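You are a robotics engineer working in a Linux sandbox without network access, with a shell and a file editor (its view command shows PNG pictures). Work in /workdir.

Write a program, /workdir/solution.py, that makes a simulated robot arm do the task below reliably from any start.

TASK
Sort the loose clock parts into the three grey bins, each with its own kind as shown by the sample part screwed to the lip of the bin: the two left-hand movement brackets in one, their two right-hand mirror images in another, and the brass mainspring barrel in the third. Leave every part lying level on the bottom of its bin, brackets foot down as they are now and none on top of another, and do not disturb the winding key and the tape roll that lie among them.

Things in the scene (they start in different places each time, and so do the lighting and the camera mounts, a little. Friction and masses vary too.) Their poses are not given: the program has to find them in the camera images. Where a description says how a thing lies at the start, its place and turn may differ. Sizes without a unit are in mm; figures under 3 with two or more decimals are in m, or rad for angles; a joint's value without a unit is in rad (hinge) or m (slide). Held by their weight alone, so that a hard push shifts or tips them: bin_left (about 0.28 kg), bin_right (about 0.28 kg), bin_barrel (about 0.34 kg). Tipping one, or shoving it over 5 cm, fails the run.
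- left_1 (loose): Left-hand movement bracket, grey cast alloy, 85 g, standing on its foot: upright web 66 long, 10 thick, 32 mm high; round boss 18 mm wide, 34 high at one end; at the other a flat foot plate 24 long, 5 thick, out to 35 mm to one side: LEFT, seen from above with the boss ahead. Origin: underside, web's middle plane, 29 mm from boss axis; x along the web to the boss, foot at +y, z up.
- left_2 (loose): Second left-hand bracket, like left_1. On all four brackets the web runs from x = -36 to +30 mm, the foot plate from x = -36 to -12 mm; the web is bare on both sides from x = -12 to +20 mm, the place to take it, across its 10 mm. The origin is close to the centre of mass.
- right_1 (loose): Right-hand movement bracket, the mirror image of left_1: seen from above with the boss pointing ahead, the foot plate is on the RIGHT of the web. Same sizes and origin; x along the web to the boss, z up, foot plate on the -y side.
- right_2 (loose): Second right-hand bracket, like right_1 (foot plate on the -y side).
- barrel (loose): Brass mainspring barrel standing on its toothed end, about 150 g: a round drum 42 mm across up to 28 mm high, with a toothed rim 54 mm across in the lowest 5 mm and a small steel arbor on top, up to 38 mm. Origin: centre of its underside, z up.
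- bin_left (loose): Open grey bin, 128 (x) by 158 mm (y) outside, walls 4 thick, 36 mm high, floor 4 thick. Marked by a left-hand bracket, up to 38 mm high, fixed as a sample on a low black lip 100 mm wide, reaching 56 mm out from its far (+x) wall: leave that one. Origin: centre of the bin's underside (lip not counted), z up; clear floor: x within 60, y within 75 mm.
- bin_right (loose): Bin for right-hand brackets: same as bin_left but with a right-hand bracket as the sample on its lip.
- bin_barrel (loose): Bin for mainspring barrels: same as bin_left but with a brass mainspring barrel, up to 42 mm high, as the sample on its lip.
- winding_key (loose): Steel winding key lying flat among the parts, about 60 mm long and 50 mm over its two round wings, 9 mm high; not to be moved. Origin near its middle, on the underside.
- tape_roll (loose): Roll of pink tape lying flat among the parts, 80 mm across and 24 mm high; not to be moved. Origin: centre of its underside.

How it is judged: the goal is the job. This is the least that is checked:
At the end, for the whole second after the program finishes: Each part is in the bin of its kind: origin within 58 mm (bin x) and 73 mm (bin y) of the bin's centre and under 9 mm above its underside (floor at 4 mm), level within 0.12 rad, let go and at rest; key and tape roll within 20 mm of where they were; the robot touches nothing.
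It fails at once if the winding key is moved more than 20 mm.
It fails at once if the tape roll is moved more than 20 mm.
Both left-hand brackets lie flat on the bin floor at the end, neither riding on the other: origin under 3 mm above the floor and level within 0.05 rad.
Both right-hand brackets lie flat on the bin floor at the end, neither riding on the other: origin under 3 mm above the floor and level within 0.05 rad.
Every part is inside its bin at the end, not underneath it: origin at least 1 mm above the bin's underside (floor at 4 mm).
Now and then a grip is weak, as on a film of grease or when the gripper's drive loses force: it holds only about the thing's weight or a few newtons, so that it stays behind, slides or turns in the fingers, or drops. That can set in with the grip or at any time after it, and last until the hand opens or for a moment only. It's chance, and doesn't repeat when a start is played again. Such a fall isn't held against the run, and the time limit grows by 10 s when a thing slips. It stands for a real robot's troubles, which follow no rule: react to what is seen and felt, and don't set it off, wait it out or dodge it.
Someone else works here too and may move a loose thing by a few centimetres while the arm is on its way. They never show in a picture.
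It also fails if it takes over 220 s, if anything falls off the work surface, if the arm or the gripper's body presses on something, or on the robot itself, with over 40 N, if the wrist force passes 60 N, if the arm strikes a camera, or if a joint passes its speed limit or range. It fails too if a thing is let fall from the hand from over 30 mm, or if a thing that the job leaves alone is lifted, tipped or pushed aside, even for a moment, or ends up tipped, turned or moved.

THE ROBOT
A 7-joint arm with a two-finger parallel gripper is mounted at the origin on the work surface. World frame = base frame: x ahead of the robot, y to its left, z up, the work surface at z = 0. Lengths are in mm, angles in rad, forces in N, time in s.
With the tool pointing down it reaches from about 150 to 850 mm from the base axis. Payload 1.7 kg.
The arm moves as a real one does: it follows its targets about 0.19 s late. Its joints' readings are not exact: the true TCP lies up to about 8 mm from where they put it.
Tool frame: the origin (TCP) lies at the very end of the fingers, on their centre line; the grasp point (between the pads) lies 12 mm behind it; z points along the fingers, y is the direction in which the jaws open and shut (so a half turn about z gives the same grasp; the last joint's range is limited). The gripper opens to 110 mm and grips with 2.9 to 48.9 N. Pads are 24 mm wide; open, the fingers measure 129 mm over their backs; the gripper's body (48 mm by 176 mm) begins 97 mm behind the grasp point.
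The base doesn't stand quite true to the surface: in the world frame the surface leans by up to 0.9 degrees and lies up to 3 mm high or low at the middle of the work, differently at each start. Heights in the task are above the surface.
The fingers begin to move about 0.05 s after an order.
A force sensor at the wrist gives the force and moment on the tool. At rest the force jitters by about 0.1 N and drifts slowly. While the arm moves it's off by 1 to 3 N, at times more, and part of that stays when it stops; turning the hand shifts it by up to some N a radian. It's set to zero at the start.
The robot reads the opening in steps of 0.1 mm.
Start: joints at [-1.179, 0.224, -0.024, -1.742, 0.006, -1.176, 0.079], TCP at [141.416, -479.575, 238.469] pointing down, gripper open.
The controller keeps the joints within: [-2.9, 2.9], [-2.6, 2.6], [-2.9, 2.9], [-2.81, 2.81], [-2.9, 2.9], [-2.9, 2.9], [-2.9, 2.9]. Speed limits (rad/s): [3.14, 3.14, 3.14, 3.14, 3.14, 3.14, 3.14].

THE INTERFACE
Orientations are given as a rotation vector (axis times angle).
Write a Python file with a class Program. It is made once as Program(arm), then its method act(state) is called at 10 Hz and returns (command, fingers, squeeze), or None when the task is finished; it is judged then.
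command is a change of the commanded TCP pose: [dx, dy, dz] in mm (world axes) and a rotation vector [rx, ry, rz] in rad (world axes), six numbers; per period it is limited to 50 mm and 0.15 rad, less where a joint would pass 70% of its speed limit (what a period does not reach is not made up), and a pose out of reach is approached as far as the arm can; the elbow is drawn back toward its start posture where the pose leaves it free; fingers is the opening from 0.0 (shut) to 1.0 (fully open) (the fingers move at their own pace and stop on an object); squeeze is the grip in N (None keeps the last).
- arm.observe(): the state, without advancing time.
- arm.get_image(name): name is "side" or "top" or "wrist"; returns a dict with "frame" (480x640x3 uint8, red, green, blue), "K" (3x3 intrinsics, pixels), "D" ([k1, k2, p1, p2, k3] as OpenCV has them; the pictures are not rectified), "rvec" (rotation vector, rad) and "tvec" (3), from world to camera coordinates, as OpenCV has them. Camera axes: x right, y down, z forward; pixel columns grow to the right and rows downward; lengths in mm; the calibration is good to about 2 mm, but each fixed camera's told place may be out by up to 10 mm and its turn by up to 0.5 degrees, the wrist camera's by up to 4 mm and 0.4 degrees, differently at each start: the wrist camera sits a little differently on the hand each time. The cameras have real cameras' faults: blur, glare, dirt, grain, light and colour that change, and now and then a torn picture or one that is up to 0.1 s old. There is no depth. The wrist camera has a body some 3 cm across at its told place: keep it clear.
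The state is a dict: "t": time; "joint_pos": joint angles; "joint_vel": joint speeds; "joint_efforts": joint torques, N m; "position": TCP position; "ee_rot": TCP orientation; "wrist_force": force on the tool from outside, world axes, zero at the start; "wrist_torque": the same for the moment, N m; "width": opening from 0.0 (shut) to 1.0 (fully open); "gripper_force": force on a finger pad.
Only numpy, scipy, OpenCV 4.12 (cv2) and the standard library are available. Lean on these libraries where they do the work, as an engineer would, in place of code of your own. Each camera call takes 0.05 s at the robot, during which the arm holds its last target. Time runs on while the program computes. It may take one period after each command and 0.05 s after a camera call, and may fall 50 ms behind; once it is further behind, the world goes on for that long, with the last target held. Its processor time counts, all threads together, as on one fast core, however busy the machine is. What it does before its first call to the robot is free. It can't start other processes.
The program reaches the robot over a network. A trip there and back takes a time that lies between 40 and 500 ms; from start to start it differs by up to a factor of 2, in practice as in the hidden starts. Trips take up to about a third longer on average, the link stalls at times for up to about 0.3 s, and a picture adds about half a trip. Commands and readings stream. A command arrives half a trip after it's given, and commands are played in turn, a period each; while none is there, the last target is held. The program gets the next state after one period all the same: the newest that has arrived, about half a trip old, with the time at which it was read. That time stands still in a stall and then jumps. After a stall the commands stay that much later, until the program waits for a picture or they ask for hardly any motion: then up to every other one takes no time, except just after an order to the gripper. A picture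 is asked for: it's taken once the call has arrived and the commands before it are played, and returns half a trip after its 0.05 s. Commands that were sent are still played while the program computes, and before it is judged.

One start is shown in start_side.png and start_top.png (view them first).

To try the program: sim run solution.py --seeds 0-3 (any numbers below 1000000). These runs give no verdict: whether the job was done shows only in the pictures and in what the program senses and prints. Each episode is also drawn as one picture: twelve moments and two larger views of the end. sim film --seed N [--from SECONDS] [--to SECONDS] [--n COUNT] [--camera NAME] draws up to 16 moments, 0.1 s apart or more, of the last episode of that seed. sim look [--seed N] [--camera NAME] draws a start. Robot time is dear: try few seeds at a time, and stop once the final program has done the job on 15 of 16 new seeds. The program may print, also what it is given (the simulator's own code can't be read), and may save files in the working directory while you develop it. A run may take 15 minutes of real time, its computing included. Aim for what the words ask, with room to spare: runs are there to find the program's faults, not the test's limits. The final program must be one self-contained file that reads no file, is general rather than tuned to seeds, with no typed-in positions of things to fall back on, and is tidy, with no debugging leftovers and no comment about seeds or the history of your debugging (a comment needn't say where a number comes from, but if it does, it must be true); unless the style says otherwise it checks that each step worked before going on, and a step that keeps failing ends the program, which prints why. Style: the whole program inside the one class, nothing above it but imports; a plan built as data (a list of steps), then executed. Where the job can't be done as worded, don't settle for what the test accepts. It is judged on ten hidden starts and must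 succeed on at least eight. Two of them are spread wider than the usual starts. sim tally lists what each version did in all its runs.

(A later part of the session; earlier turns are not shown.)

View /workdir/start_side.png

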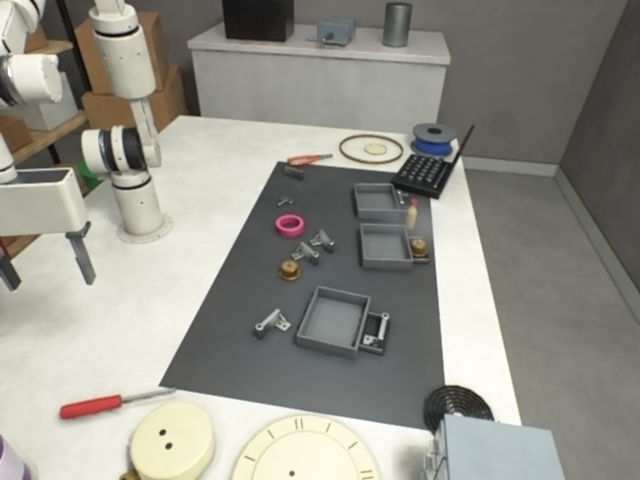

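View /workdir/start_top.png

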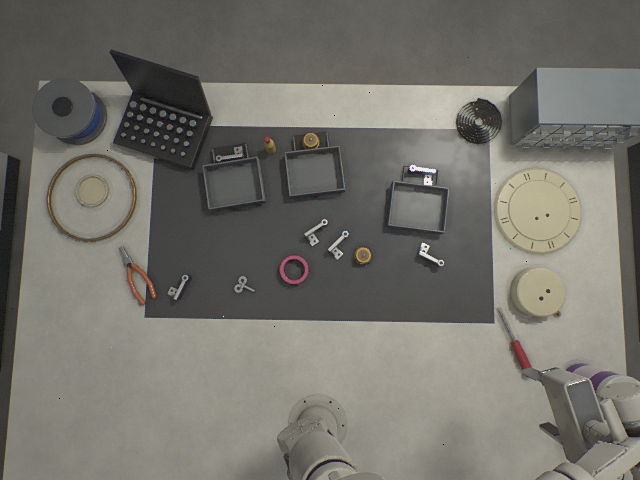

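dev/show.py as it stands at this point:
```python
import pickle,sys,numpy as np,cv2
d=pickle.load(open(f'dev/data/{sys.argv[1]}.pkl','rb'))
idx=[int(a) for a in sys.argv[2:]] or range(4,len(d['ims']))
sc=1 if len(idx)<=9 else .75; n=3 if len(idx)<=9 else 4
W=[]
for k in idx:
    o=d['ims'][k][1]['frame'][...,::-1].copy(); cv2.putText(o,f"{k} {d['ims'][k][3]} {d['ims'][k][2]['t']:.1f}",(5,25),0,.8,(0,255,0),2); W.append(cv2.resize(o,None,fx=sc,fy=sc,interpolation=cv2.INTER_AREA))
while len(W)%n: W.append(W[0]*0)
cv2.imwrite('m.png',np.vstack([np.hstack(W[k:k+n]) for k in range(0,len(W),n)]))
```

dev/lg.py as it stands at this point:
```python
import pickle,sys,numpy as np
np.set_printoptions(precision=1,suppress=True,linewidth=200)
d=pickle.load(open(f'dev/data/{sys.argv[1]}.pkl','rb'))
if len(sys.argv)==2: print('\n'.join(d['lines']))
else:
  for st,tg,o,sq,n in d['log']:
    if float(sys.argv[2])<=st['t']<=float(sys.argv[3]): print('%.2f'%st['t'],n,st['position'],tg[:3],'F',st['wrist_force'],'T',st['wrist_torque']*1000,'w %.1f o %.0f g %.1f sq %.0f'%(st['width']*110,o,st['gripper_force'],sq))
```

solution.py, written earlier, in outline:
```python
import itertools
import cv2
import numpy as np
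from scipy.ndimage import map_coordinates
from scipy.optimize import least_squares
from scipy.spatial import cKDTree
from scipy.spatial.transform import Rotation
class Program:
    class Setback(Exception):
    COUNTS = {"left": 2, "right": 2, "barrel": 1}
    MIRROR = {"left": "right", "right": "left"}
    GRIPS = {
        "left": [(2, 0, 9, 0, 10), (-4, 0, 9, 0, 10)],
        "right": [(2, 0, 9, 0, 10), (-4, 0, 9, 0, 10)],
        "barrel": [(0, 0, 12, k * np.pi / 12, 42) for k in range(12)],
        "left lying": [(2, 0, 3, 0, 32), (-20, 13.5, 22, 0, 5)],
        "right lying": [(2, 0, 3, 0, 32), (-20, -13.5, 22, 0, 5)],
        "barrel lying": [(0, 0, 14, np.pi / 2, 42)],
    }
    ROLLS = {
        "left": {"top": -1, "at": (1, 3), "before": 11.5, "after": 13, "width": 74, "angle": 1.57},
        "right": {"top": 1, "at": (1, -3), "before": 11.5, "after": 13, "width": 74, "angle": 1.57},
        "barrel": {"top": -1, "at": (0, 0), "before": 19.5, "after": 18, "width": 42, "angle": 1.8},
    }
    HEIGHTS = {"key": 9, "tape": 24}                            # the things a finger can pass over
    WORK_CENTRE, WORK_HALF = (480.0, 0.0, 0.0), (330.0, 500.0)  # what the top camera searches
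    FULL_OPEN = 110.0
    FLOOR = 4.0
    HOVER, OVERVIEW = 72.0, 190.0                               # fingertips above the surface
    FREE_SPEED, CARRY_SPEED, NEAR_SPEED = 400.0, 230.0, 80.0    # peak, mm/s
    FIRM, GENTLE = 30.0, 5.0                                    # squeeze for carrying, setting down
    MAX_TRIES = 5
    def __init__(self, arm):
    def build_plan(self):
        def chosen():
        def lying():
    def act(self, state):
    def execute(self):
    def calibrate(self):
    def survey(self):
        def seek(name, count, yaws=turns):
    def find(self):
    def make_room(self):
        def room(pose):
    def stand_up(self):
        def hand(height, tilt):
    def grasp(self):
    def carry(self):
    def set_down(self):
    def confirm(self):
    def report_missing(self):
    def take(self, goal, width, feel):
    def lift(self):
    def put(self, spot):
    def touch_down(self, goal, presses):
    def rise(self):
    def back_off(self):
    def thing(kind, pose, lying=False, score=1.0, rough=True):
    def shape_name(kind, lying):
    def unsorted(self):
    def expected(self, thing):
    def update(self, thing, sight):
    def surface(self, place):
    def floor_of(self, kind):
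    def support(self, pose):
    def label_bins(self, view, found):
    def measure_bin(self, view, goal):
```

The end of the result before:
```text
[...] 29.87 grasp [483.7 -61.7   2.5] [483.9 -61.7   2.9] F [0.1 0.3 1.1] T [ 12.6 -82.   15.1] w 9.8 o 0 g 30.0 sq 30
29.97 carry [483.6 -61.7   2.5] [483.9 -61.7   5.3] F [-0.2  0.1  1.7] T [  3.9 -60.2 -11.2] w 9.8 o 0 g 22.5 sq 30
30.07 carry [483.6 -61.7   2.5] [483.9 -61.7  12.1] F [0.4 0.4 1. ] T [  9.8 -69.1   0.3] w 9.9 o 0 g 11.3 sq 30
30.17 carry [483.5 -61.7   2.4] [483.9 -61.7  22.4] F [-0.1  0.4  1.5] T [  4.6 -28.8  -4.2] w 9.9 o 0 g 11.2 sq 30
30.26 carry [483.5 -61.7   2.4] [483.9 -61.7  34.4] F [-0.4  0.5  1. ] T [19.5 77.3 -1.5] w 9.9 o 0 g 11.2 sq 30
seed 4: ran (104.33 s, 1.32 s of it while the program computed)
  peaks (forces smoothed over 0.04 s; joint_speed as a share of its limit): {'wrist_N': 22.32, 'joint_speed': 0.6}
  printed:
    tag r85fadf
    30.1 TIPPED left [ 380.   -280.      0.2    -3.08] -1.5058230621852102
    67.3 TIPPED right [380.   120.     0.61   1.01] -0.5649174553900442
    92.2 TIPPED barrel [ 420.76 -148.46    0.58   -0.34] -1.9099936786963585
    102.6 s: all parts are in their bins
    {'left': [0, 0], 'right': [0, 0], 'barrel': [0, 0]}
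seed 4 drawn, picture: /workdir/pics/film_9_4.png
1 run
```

```bash
cd /workdir; python3 - <<'E'
import pickle
d=pickle.load(open('dev/data/r85fadf.pkl','rb'))
for k,i in enumerate(d['ims']): print(k,i[0],round(i[2]['t'],1),i[4].round(2))
E
python3 dev/show.py r85fadf 5 6 7 9 10 11 13 14 15
```

View /workdir/m.png

View /workdir/pics/film_9_4.png

```text
0 wrist 0.0 [ 141.46 -479.52  238.44   -1.28    0.  ]
1 top 0.4 [ 141.46 -479.52  238.44   -1.28    0.  ]
2 top 0.4 [ 141.46 -479.52  238.44   -1.28    0.  ]
3 top 0.4 [ 141.46 -479.52  238.44   -1.28    0.  ]
4 wrist 4.4 [ 4.10e+02 -2.96e+02  7.20e+01 -1.80e-01  0.00e+00]
5 wrist 31.9 [ 379.13 -282.06   72.2    -0.64    0.  ]
6 wrist 34.8 [ 379.13 -282.06   72.2    -2.21    0.  ]
7 wrist 37.0 [ 379.13 -282.06  190.2    -1.34    0.  ]
8 wrist 41.0 [474.87 181.65  72.2    0.96   0.  ]
9 wrist 69.0 [3.8222e+02 1.1977e+02 7.2610e+01 3.1000e-01 0.0000e+00]
10 wrist 72.1 [382.22 119.77  72.61  -1.26   0.  ]
11 wrist 74.3 [382.22 119.77 190.61  -0.39   0.  ]
12 wrist 76.5 [ 420.39 -147.19   72.36   -0.52    0.  ]
13 wrist 94.7 [ 4.2170e+02 -1.4879e+02  7.2580e+01 -3.4000e-01  0.0000e+00]
14 wrist 97.6 [ 421.7  -148.79   72.58   -1.91    0.  ]
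15 wrist 99.8 [ 421.7  -148.79  190.58   -1.04    0.  ]
16 top 102.6 [ 141.46 -479.52  238.44   -1.28    0.  ]
```

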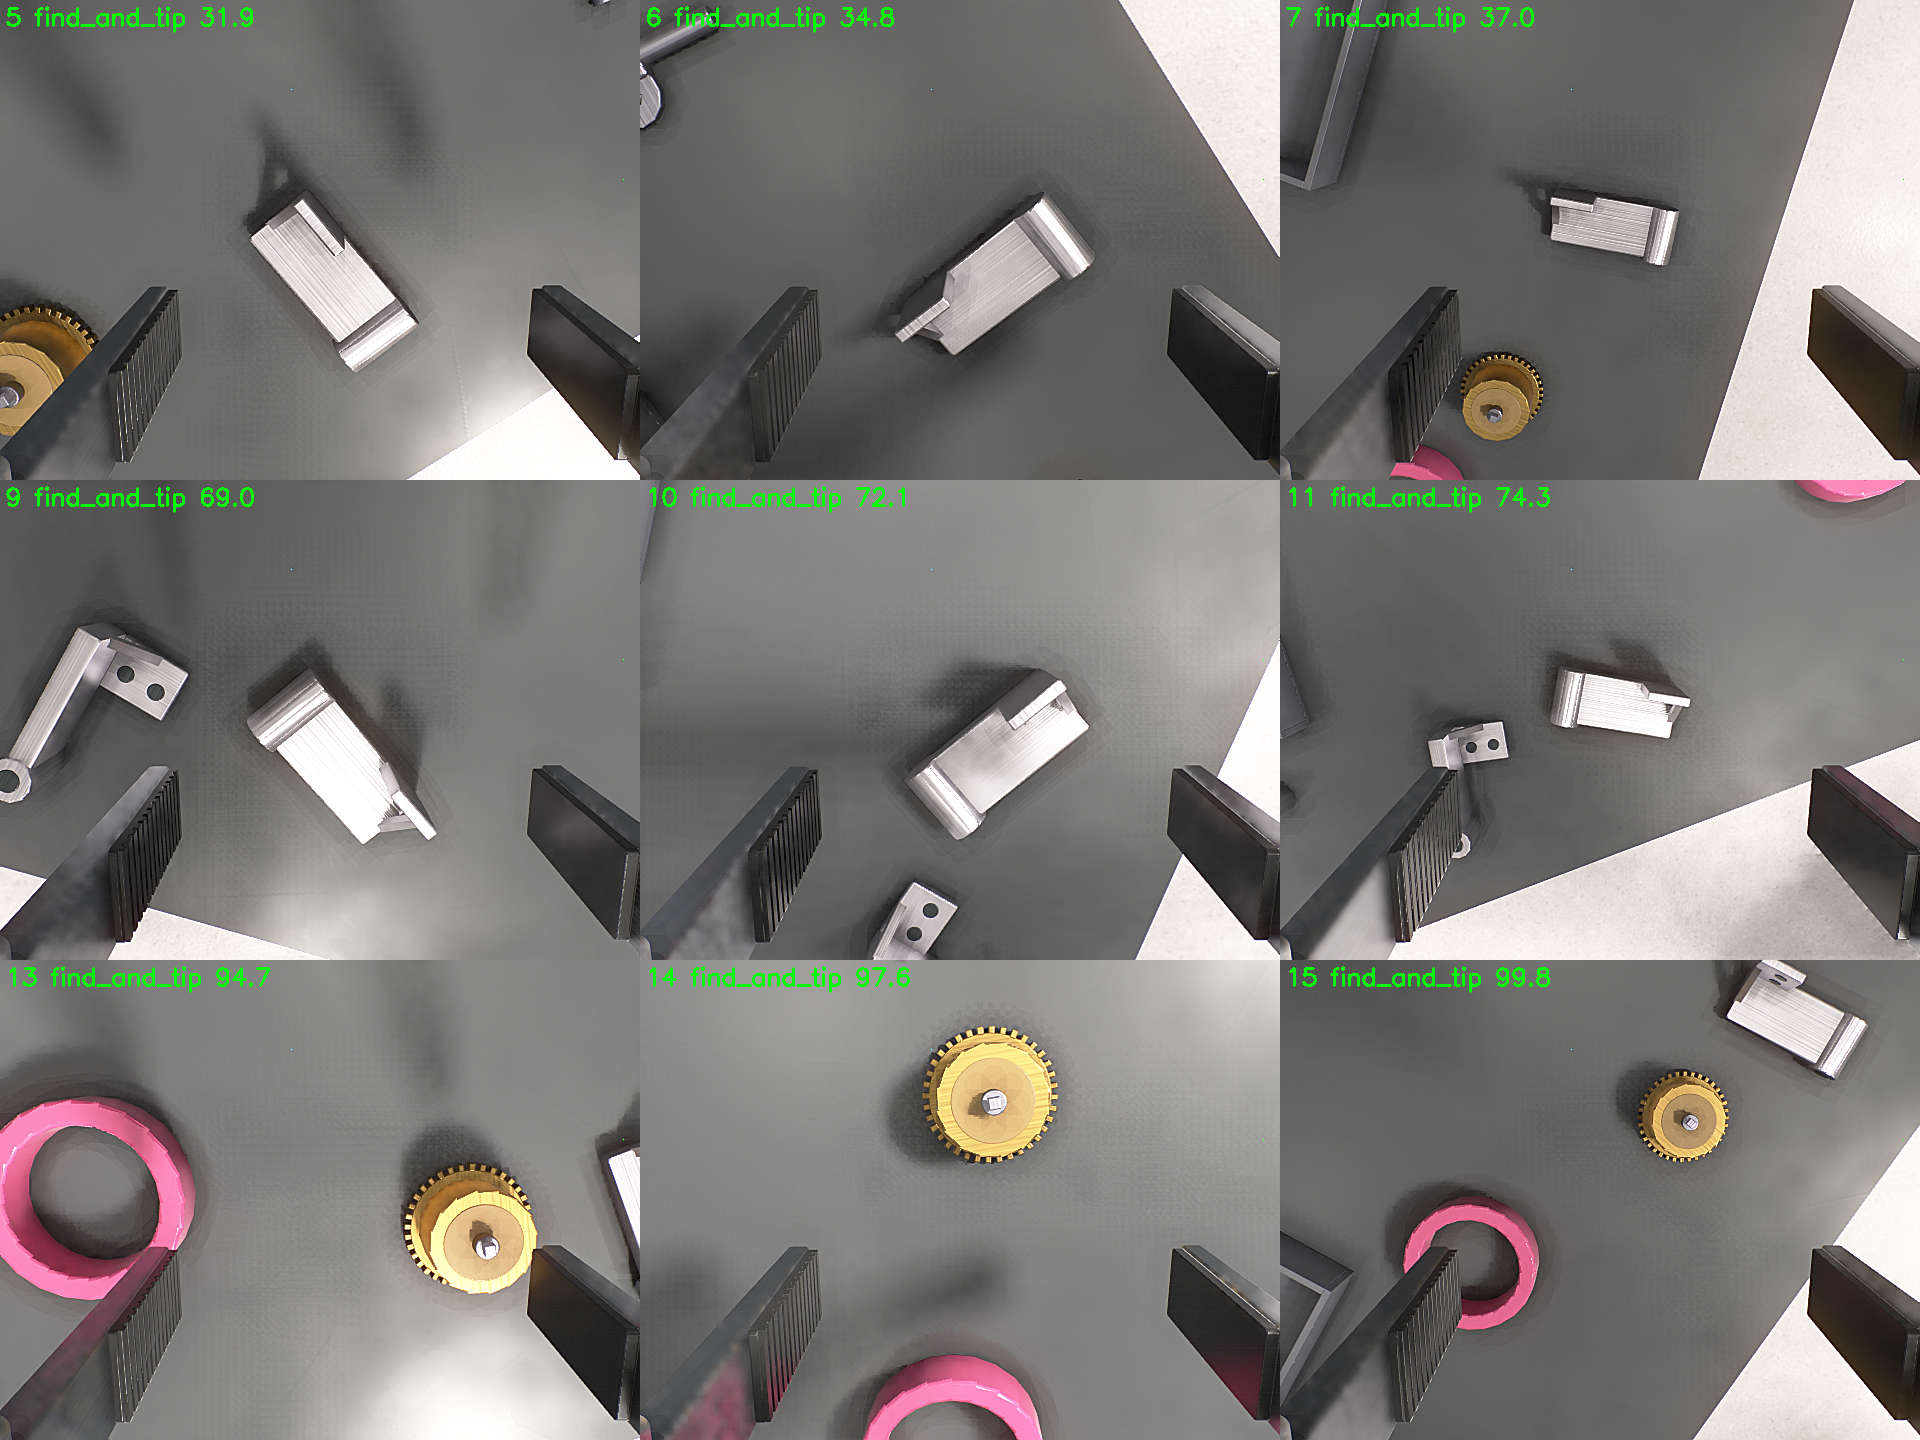

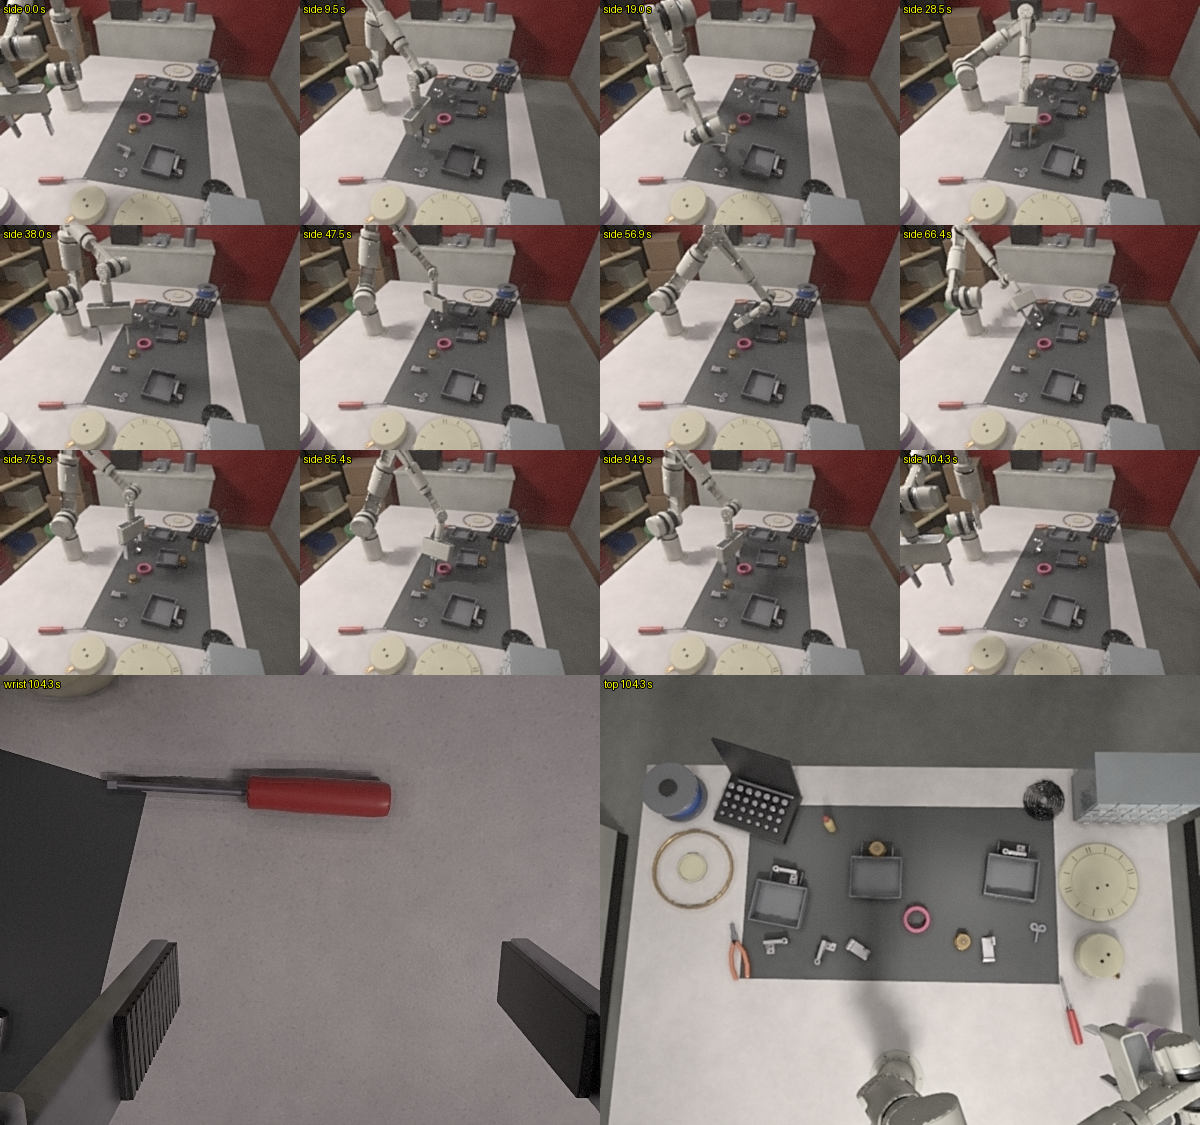

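```bash
cd /workdir; sim film --seed 4 --from 82 --to 91.5 --n 16 --camera wrist; python3 dev/lg.py r85fadf 81 91 | awk 'NR%3==0'
cat > dev/t7.py <<'E'
import pickle,sys,numpy as np,cv2,glob,time,re
sys.path.insert(0,'.'); from solution import Program
np.set_printoptions(precision=2,suppress=True,linewidth=200)
p=Program(None); out=[]
cases=[('r85fadf',k,'left',(380,-280,0)) for k in (5,6,7)]+[('r85fadf',k,'right',(380,120,0)) for k in (9,10,11)]+[('rfd4548',10,'right',(520,240,3)),('rfd4548',11,'right',(520,240,3)),('rfd4548',22,'left',(620,-30,-5)),('rfd4548',21,'left',(630,-30,-5))]
for tag,k,kind,near in cases:
    d=pickle.load(open(f'dev/data/{tag}.pkl','rb')); v=p.make_view(d['ims'][k][1],d['shift']); near=np.r_[near,0.]
    t=time.process_time()
    print(tag,k)
    for nm in (kind+' lying',p.MIRROR[kind]+' lying',kind):
        fs=p.search(v,nm,near,(63,63),1.5,np.arange(-np.pi,np.pi,.07),3)
        r=[(sc,*p.fit_pose(v,nm,g,True)) for sc,g in fs]
        print('   ',nm,[('%.2f %.2f'%(a,b),c) for a,b,c in r[:2]])
        if nm==kind+' lying': ps=r[0][2]
    print('  ->',[(s['score'],s['pose']) for s in p.locate(v,kind,near,63,True,True)])
    pts=p.project(v,p.placed_edges(p.shapes[kind+' lying'],ps)[:,:3]); c=pts.mean(0)
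    M=np.array([[1.7,0,190-1.7*c[0]],[0,1.7,190-1.7*c[1]]]); o=cv2.warpAffine(np.dstack([v['grey']]*3).astype('uint8'),M,(380,380),flags=cv2.INTER_CUBIC)
    for x in pts*1.7+M[:,2]: cv2.circle(o,tuple(np.round(x).astype(int)),1,(0,0,255),-1)
    out.append(o)
cv2.imwrite('m.png',np.vstack([np.hstack(out[:5]),np.hstack(out[5:])]))
d=pickle.load(open(f'dev/data/r85fadf.pkl','rb')); v=p.make_view(d['ims'][16][1])
for nm in ('left lying','right lying','left'): print(nm,p.search(v,nm,np.array(p.WORK_CENTRE),p.WORK_HALF,2.,np.arange(-3.14,3.14,.1),4))
E
python3 dev/t7.py; ls pics | tail -3
```

View /workdir/m.png

```text
picture: /workdir/pics/part_0_4.png
81.28 find_and_tip [ 421.9 -148.7   62.9] [ 421.7 -148.8   27.9] F [0.1 0.5 0.3] T [ 550.6 -192.7   -9.7] w 64.0 o 64 g 0.0 sq 5
81.58 find_and_tip [ 421.7 -148.9   41.7] [ 421.7 -148.8   18.6] F [-0.   1.  -0.1] T [ 553.3 -201.1  -11.1] w 64.0 o 64 g 0.0 sq 5
81.88 find_and_tip [ 421.6 -148.9   23.8] [ 421.7 -148.8   18.6] F [ 0.2  1.  -0.7] T [ 585.1 -183.   -21.8] w 64.0 o 64 g 0.0 sq 5
82.17 find_and_tip [ 421.6 -149.    18.3] [ 421.7 -148.8   18.6] F [-0.1  0.8  0. ] T [ 569.  -200.4  -10.2] w 64.0 o 64 g 0.0 sq 5
82.47 find_and_tip [ 421.7 -148.8   18.5] [ 421.7 -148.8   18.6] F [0.2 0.9 0.1] T [ 557.2 -203.9  -12.1] w 64.0 o 0 g 0.0 sq 30
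82.78 find_and_tip [ 421.7 -148.8   18.6] [ 421.7 -148.8   18.6] F [0.2 1.  0. ] T [ 550.2 -193.7   -5. ] w 41.1 o 0 g 30.0 sq 30
83.08 find_and_tip [ 421.7 -148.8   18.6] [ 421.7 -148.8   33.9] F [ 0.4  0.9 -0.3] T [ 596.9 -196.7    0.1] w 41.5 o 0 g 9.3 sq 30
83.38 find_and_tip [ 421.5 -148.8   23. ] [ 421.7 -148.8   36.6] F [ 0.6  1.  -1.2] T [ 684.7 -243.2    4. ] w 41.4 o 0 g 9.3 sq 30
83.67 find_and_tip [ 421.8 -148.9   35.5] [ 421.7 -148.8   36.6] F [-0.1  1.  -0. ] T [ 552.3 -201.1  -10.1] w 1.1 o 0 g 0.0 sq 30
83.97 find_and_tip [ 421.3 -149.    36.6] [ 421.7 -148.8   36.6] F [-0.1  1.1 -0.4] T [ 543.8 -176.3  -13.9] w 0.4 o 0 g 0.0 sq 30
84.28 find_and_tip [ 421.8 -149.1   36.7] [ 421.7 -148.8   36.6] F [ 0.4  0.9 -0.5] T [ 530.3 -181.4  -17.6] w 0.4 o 0 g 0.0 sq 30
84.58 find_and_tip [ 421.6 -148.9   36.5] [ 421.7 -148.8   36.6] F [ 0.3  1.1 -0.2] T [ 507.8 -157.6   -6.9] w 0.4 o 0 g 0.0 sq 30
84.87 find_and_tip [ 421.4 -148.9   36.4] [ 421.7 -148.8   36.6] F [ 0.2  1.3 -0.1] T [ 430.1 -154.5  -16.7] w 0.4 o 0 g 0.0 sq 30
85.17 find_and_tip [ 421.3 -148.8   36.3] [ 421.7 -148.8   36.6] F [ 0.2  1.2 -0.2] T [ 348.2 -118.5   -0. ] w 0.4 o 0 g 0.0 sq 30
85.47 find_and_tip [ 421.  -148.7   36.2] [ 421.7 -148.8   36.6] F [-0.2  0.5 -0.6] T [249.7 -81.9  -6.6] w 0.4 o 0 g 0.0 sq 30
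85.78 find_and_tip [ 420.8 -148.6   36.2] [ 421.7 -148.8   36.6] F [-0.1  0.9 -0.3] T [127.  -50.1  -7.7] w 0.4 o 0 g 0.0 sq 30
86.07 find_and_tip [ 420.4 -148.8   36.1] [ 421.7 -148.8   36.6] F [ 0.1  1.  -0.1] T [ 26.7 -10.1   2.9] w 0.4 o 0 g 0.0 sq 30
86.38 find_and_tip [ 419.9 -149.    36.5] [ 421.7 -148.8   36.6] F [-0.1  0.8  0.1] T [-95.8  52.3   1.9] w 0.4 o 0 g 0.0 sq 30
86.67 find_and_tip [ 420.1 -149.3   36.7] [ 421.7 -148.8   36.6] F [ 0.1  0.2 -0.3] T [-224.    89.1   23.3] w 0.4 o 0 g 0.0 sq 30
86.97 find_and_tip [ 420.4 -149.3   36.7] [ 421.7 -148.8   36.6] F [-0.4  0.8 -0.3] T [-323.1  130.8   14.6] w 0.4 o 0 g 0.0 sq 30
87.28 find_and_tip [ 420.7 -149.3   36.7] [ 421.7 -148.8   36.6] F [-0.1  0.4  0.3] T [-404.8  138.8   17. ] w 0.4 o 0 g 0.0 sq 30
87.58 find_and_tip [ 421.2 -149.1   36.7] [ 421.7 -148.8   36.6] F [-0.2 -0.1 -0.3] T [-471.4  146.5    1. ] w 0.4 o 0 g 0.0 sq 30
87.88 find_and_tip [ 421.5 -148.8   36.4] [ 421.7 -148.8   36.6] F [ 0.1  0.1 -0.5] T [-521.9  176.    18.6] w 0.4 o 0 g 0.0 sq 30
88.17 find_and_tip [ 421.6 -148.8   36.5] [ 421.7 -148.8   36. ] F [-0.1  0.5 -0.4] T [-534.3  194.     5.5] w 0.4 o 0 g 0.0 sq 5
88.47 find_and_tip [ 421.8 -148.6   36.7] [ 421.7 -148.8   29.3] F [-0.2  0.4 -0.4] T [-548.1  194.1   10.3] w 0.5 o 0 g 0.0 sq 5
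88.78 find_and_tip [ 421.6 -148.8   34.5] [ 421.7 -148.8   22.6] F [-0.3  0.2 -0.4] T [-545.5  187.5    4.1] w 0.5 o 0 g 0.0 sq 5
89.08 find_and_tip [ 421.6 -148.8   26.7] [ 421.7 -148.8   22.1] F [-0.2  0.3 -0.1] T [-539.9  197.4  -11.7] w 0.5 o 0 g 0.0 sq 5
89.38 find_and_tip [ 421.6 -148.8   22.5] [ 421.7 -148.8   22.1] F [-0.1  0.  -0.4] T [-542.4  197.3    0. ] w 0.5 o 0 g 0.0 sq 5
89.67 find_and_tip [ 421.7 -148.9   22.2] [ 421.7 -148.8   22.1] F [-0.   0.2 -0.5] T [-559.   183.1   14. ] w 0.5 o 64 g 0.0 sq 5
89.97 find_and_tip [ 421.7 -149.    22. ] [ 421.7 -148.8   22.1] F [-0.2  0.2 -0. ] T [-541.6  189.    14.4] w 29.7 o 64 g 0.0 sq 5
90.28 find_and_tip [ 421.7 -148.9   22. ] [ 421.7 -148.8   24.6] F [-0.3  0.2 -0.3] T [-546.4  180.     8.8] w 63.6 o 64 g 0.0 sq 5
90.58 find_and_tip [ 421.7 -148.8   22.1] [ 421.7 -148.8   52.8] F [-0.1  0.4 -0.2] T [-536.5  170.8    7.1] w 64.0 o 64 g 0.0 sq 5
90.88 find_and_tip [ 421.8 -149.    33.2] [ 421.7 -148.8   72.4] F [-0.7  0.3 -0.5] T [-576.3  186.7    3.6] w 64.0 o 64 g 0.0 sq 5
r85fadf 5
    left lying [('0.87 0.94', array([ 376.44, -274.05,   -2.66,   -3.09])), ('0.47 0.36', array([ 402.2 , -306.87,    0.07,    0.05]))]
    right lying [('0.60 0.62', array([ 375.54, -274.54,   -1.49,   -3.11])), ('0.40 0.41', array([ 431.44, -270.33,   -0.54,    0.08]))]
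    left [('0.35 0.38', array([ 354.03, -278.3 ,   -0.39,   -1.54])), ('0.34 0.32', array([ 367.02, -303.84,   -0.26,    0.05]))]
  -> [(np.float64(0.8444444444444444), array([ 376.44, -274.05,   -2.66,   -3.09]))]
r85fadf 6
    left lying [('0.95 0.94', array([ 380.52, -273.47,   -3.1 ,   -3.08])), ('0.43 0.33', array([ 407.54, -274.39,   -0.27,   -3.14]))]
    right lying [('0.55 0.46', array([ 380.58, -275.11,   -0.93,   -3.14])), ('0.54 0.43', array([ 432.39, -271.95,   -0.31,    0.04]))]
    left [('0.39 0.35', array([ 421.66, -288.84,    0.36,    0.11])), ('0.36 0.47', array([ 360.91, -288.54,    0.  ,    0.1 ]))]
  -> [(np.float64(0.8444444444444444), array([ 380.52, -273.47,   -3.1 ,   -3.08]))]
r85fadf 7
    left lying [('0.95 0.90', array([ 378.79, -273.32,   -0.88,   -3.1 ])), ('0.52 0.48', array([ 350.02, -275.81,   -0.37,    3.14]))]
    right lying [('0.68 0.63', array([ 379.4 , -273.57,   -0.68,   -3.1 ])), ('0.46 0.60', array([ 405.09, -273.44,   -0.53,    0.06]))]
    left [('0.43 0.45', array([ 360.3 , -287.63,   -0.09,    0.12])), ('0.32 0.45', array([ 400.18, -287.91,    0.18,    0.05]))]
  -> [(np.float64(0.8), array([ 378.79, -273.32,   -0.88,   -3.1 ]))]
r85fadf 9
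    right lying [('0.94 0.96', array([373.04, 118.52,  -2.37,   0.99])), ('0.37 0.39', array([378.68, 164.82,   0.03,   2.55]))]
    left lying [('0.62 0.48', array([364.74, 110.23,  -0.91,   0.97])), ('0.42 0.40', array([381.25, 131.86,   0.51,  -2.13]))]
    right [('0.43 0.46', array([377.1 , 166.35,   0.13,   1.1 ])), ('0.39 0.54', array([386.17, 113.25,   0.51,  -2.16]))]
  -> [(np.float64(0.8555555555555556), array([373.04, 118.52,  -2.37,   0.99]))]
r85fadf 10
    right lying [('0.94 1.00', array([375.83, 121.69,   0.13,   1.01])), ('0.44 0.32', array([390.89, 164.09,  -0.47,  -1.87]))]
    left lying [('0.65 0.67', array([375.43, 121.19,   0.12,   0.99])), ('0.43 0.46', array([406.62, 172.51,  -0.45,  -2.12]))]
    right [('0.41 0.32', array([374.33, 160.64,  -0.13,   0.99])), ('0.38 0.34', array([382.3 , 103.07,   0.63,  -2.16]))]
  -> [(np.float64(0.9), array([375.83, 121.69,   0.13,   1.01]))]
r85fadf 11
    right lying [('0.94 0.88', array([371.93, 118.  ,  -0.41,   1.05])), ('0.48 0.48', array([390.04, 146.04,  -0.02,   1.03]))]
    left lying [('0.67 0.51', array([371.35, 117.08,  -0.42,   1.06])), ('0.40 0.33', array([378.99, 169.72,   0.21,   2.42]))]
    right [('0.41 0.29', array([374.6 , 168.65,   0.09,   1.15])), ('0.40 0.44', array([386.42, 113.36,   0.24,  -2.16]))]
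  -> [(np.float64(0.7777777777777778), array([371.93, 118.  ,  -0.41,   1.05]))]
rfd4548 10
    right lying [('0.56 0.68', array([571.82, 289.71,   2.11,   1.39])), ('0.52 0.61', array([506.26, 245.11,   2.4 ,   3.01]))]
    left lying [('0.56 0.69', array([505.54, 224.66,   2.73,   2.91])), ('0.51 0.57', array([573.68, 299.36,   2.74,  -1.77]))]
    right [('0.67 0.75', array([514.46, 256.31,   2.93,  -0.14])), ('0.48 0.50', array([481.02, 214.41,   3.01,   2.9 ]))]
  -> [(np.float64(0.5777777777777778), array([571.82, 289.71,   2.11,   1.39])), (np.float64(0.5111111111111112), array([506.26, 245.11,   2.4 ,   3.01])), (np.float64(0.7333333333333334), array([528.82, 229.08,   3.18,  -0.21]))]
rfd4548 11
    right lying [('0.66 0.83', array([523.65, 230.55,   2.99,  -0.24])), ('0.60 0.64', array([572.09, 291.28,   2.76,   1.39]))]
    left lying [('0.53 0.51', array([522.02, 228.85,   3.23,  -0.12])), ('0.51 0.63', array([558.96, 224.29,   2.75,  -1.77]))]
    right [('0.62 0.76', array([514.26, 256.36,   2.82,  -0.14])), ('0.58 0.52', array([479.31, 211.96,   2.88,   2.9 ]))]
  -> [(np.float64(0.7333333333333334), array([523.65, 230.55,   2.99,  -0.24])), (np.float64(0.5444444444444445), array([572.09, 291.28,   2.76,   1.39]))]
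rfd4548 22
    left lying [('0.84 0.94', array([595.28, -30.87,  -5.46,  -2.05])), ('0.54 0.51', array([687.64, -59.05,  -4.7 ,   3.06]))]
    right lying [('0.70 0.66', array([594.37, -33.28,  -5.28,  -2.11])), ('0.60 0.49', array([685.7 , -85.32,  -4.77,   3.09]))]
    left [('0.52 0.42', array([636.99, -54.74,  -4.87,  -1.57])), ('0.47 0.35', array([667.67, -15.45,  -5.13,  -1.48]))]
  -> [(np.float64(0.8444444444444444), array([595.28, -30.87,  -5.46,  -2.05]))]
rfd4548 21
    left lying [('0.61 0.89', array([594.52, -31.46,  -5.97,  -2.07])), ('0.51 0.53', array([689.77, -59.99,  -5.29,  -3.24]))]
    right lying [('0.53 0.51', array([689.37, -90.1 ,  -5.33,   3.04])), ('0.49 0.50', array([677.42,   0.76,  -4.81,   1.52]))]
    left [('0.51 0.45', array([670.64, -19.1 ,  -5.83,  -1.56])), ('0.49 0.44', array([695.25, -70.29,  -4.48,   0.17]))]
  -> [(np.float64(0.7888888888888889), array([594.52, -31.46,  -5.97,  -2.07]))]
left lying [(0.9281111111111111, array([ 374.  , -268.  ,    0.  ,   -3.14])), (0.7918888888888889, array([374.  , 126.  ,   0.  ,   1.06])), (0.6642222222222223, array([434.  , 394.  ,   0.  ,  -1.74])), (0.655, array([430.  , 366.  ,   0.  ,  -1.74]))]
right lying [(0.8817777777777778, array([368.  , 126.  ,   0.  ,   1.06])), (0.8027777777777778, array([ 372.  , -268.  ,    0.  ,   -3.04])), (0.7063333333333334, array([452.  , 496.  ,   0.  ,   0.16])), (0.691, array([ 334.  , -494.  ,    0.  ,   -3.04]))]
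left [(0.9171052631578948, array([362.  , 238.  ,   0.  ,   2.86])), (0.8767543859649123, array([610.  , 354.  ,   0.  ,   1.36])), (0.5921052631578947, array([ 668.  , -352.  ,    0.  ,    1.36])), (0.5829824561403508, array([392.  , 376.  ,   0.  ,  -1.54]))]
look_8.png
look_9.png
part_0_4.png
```

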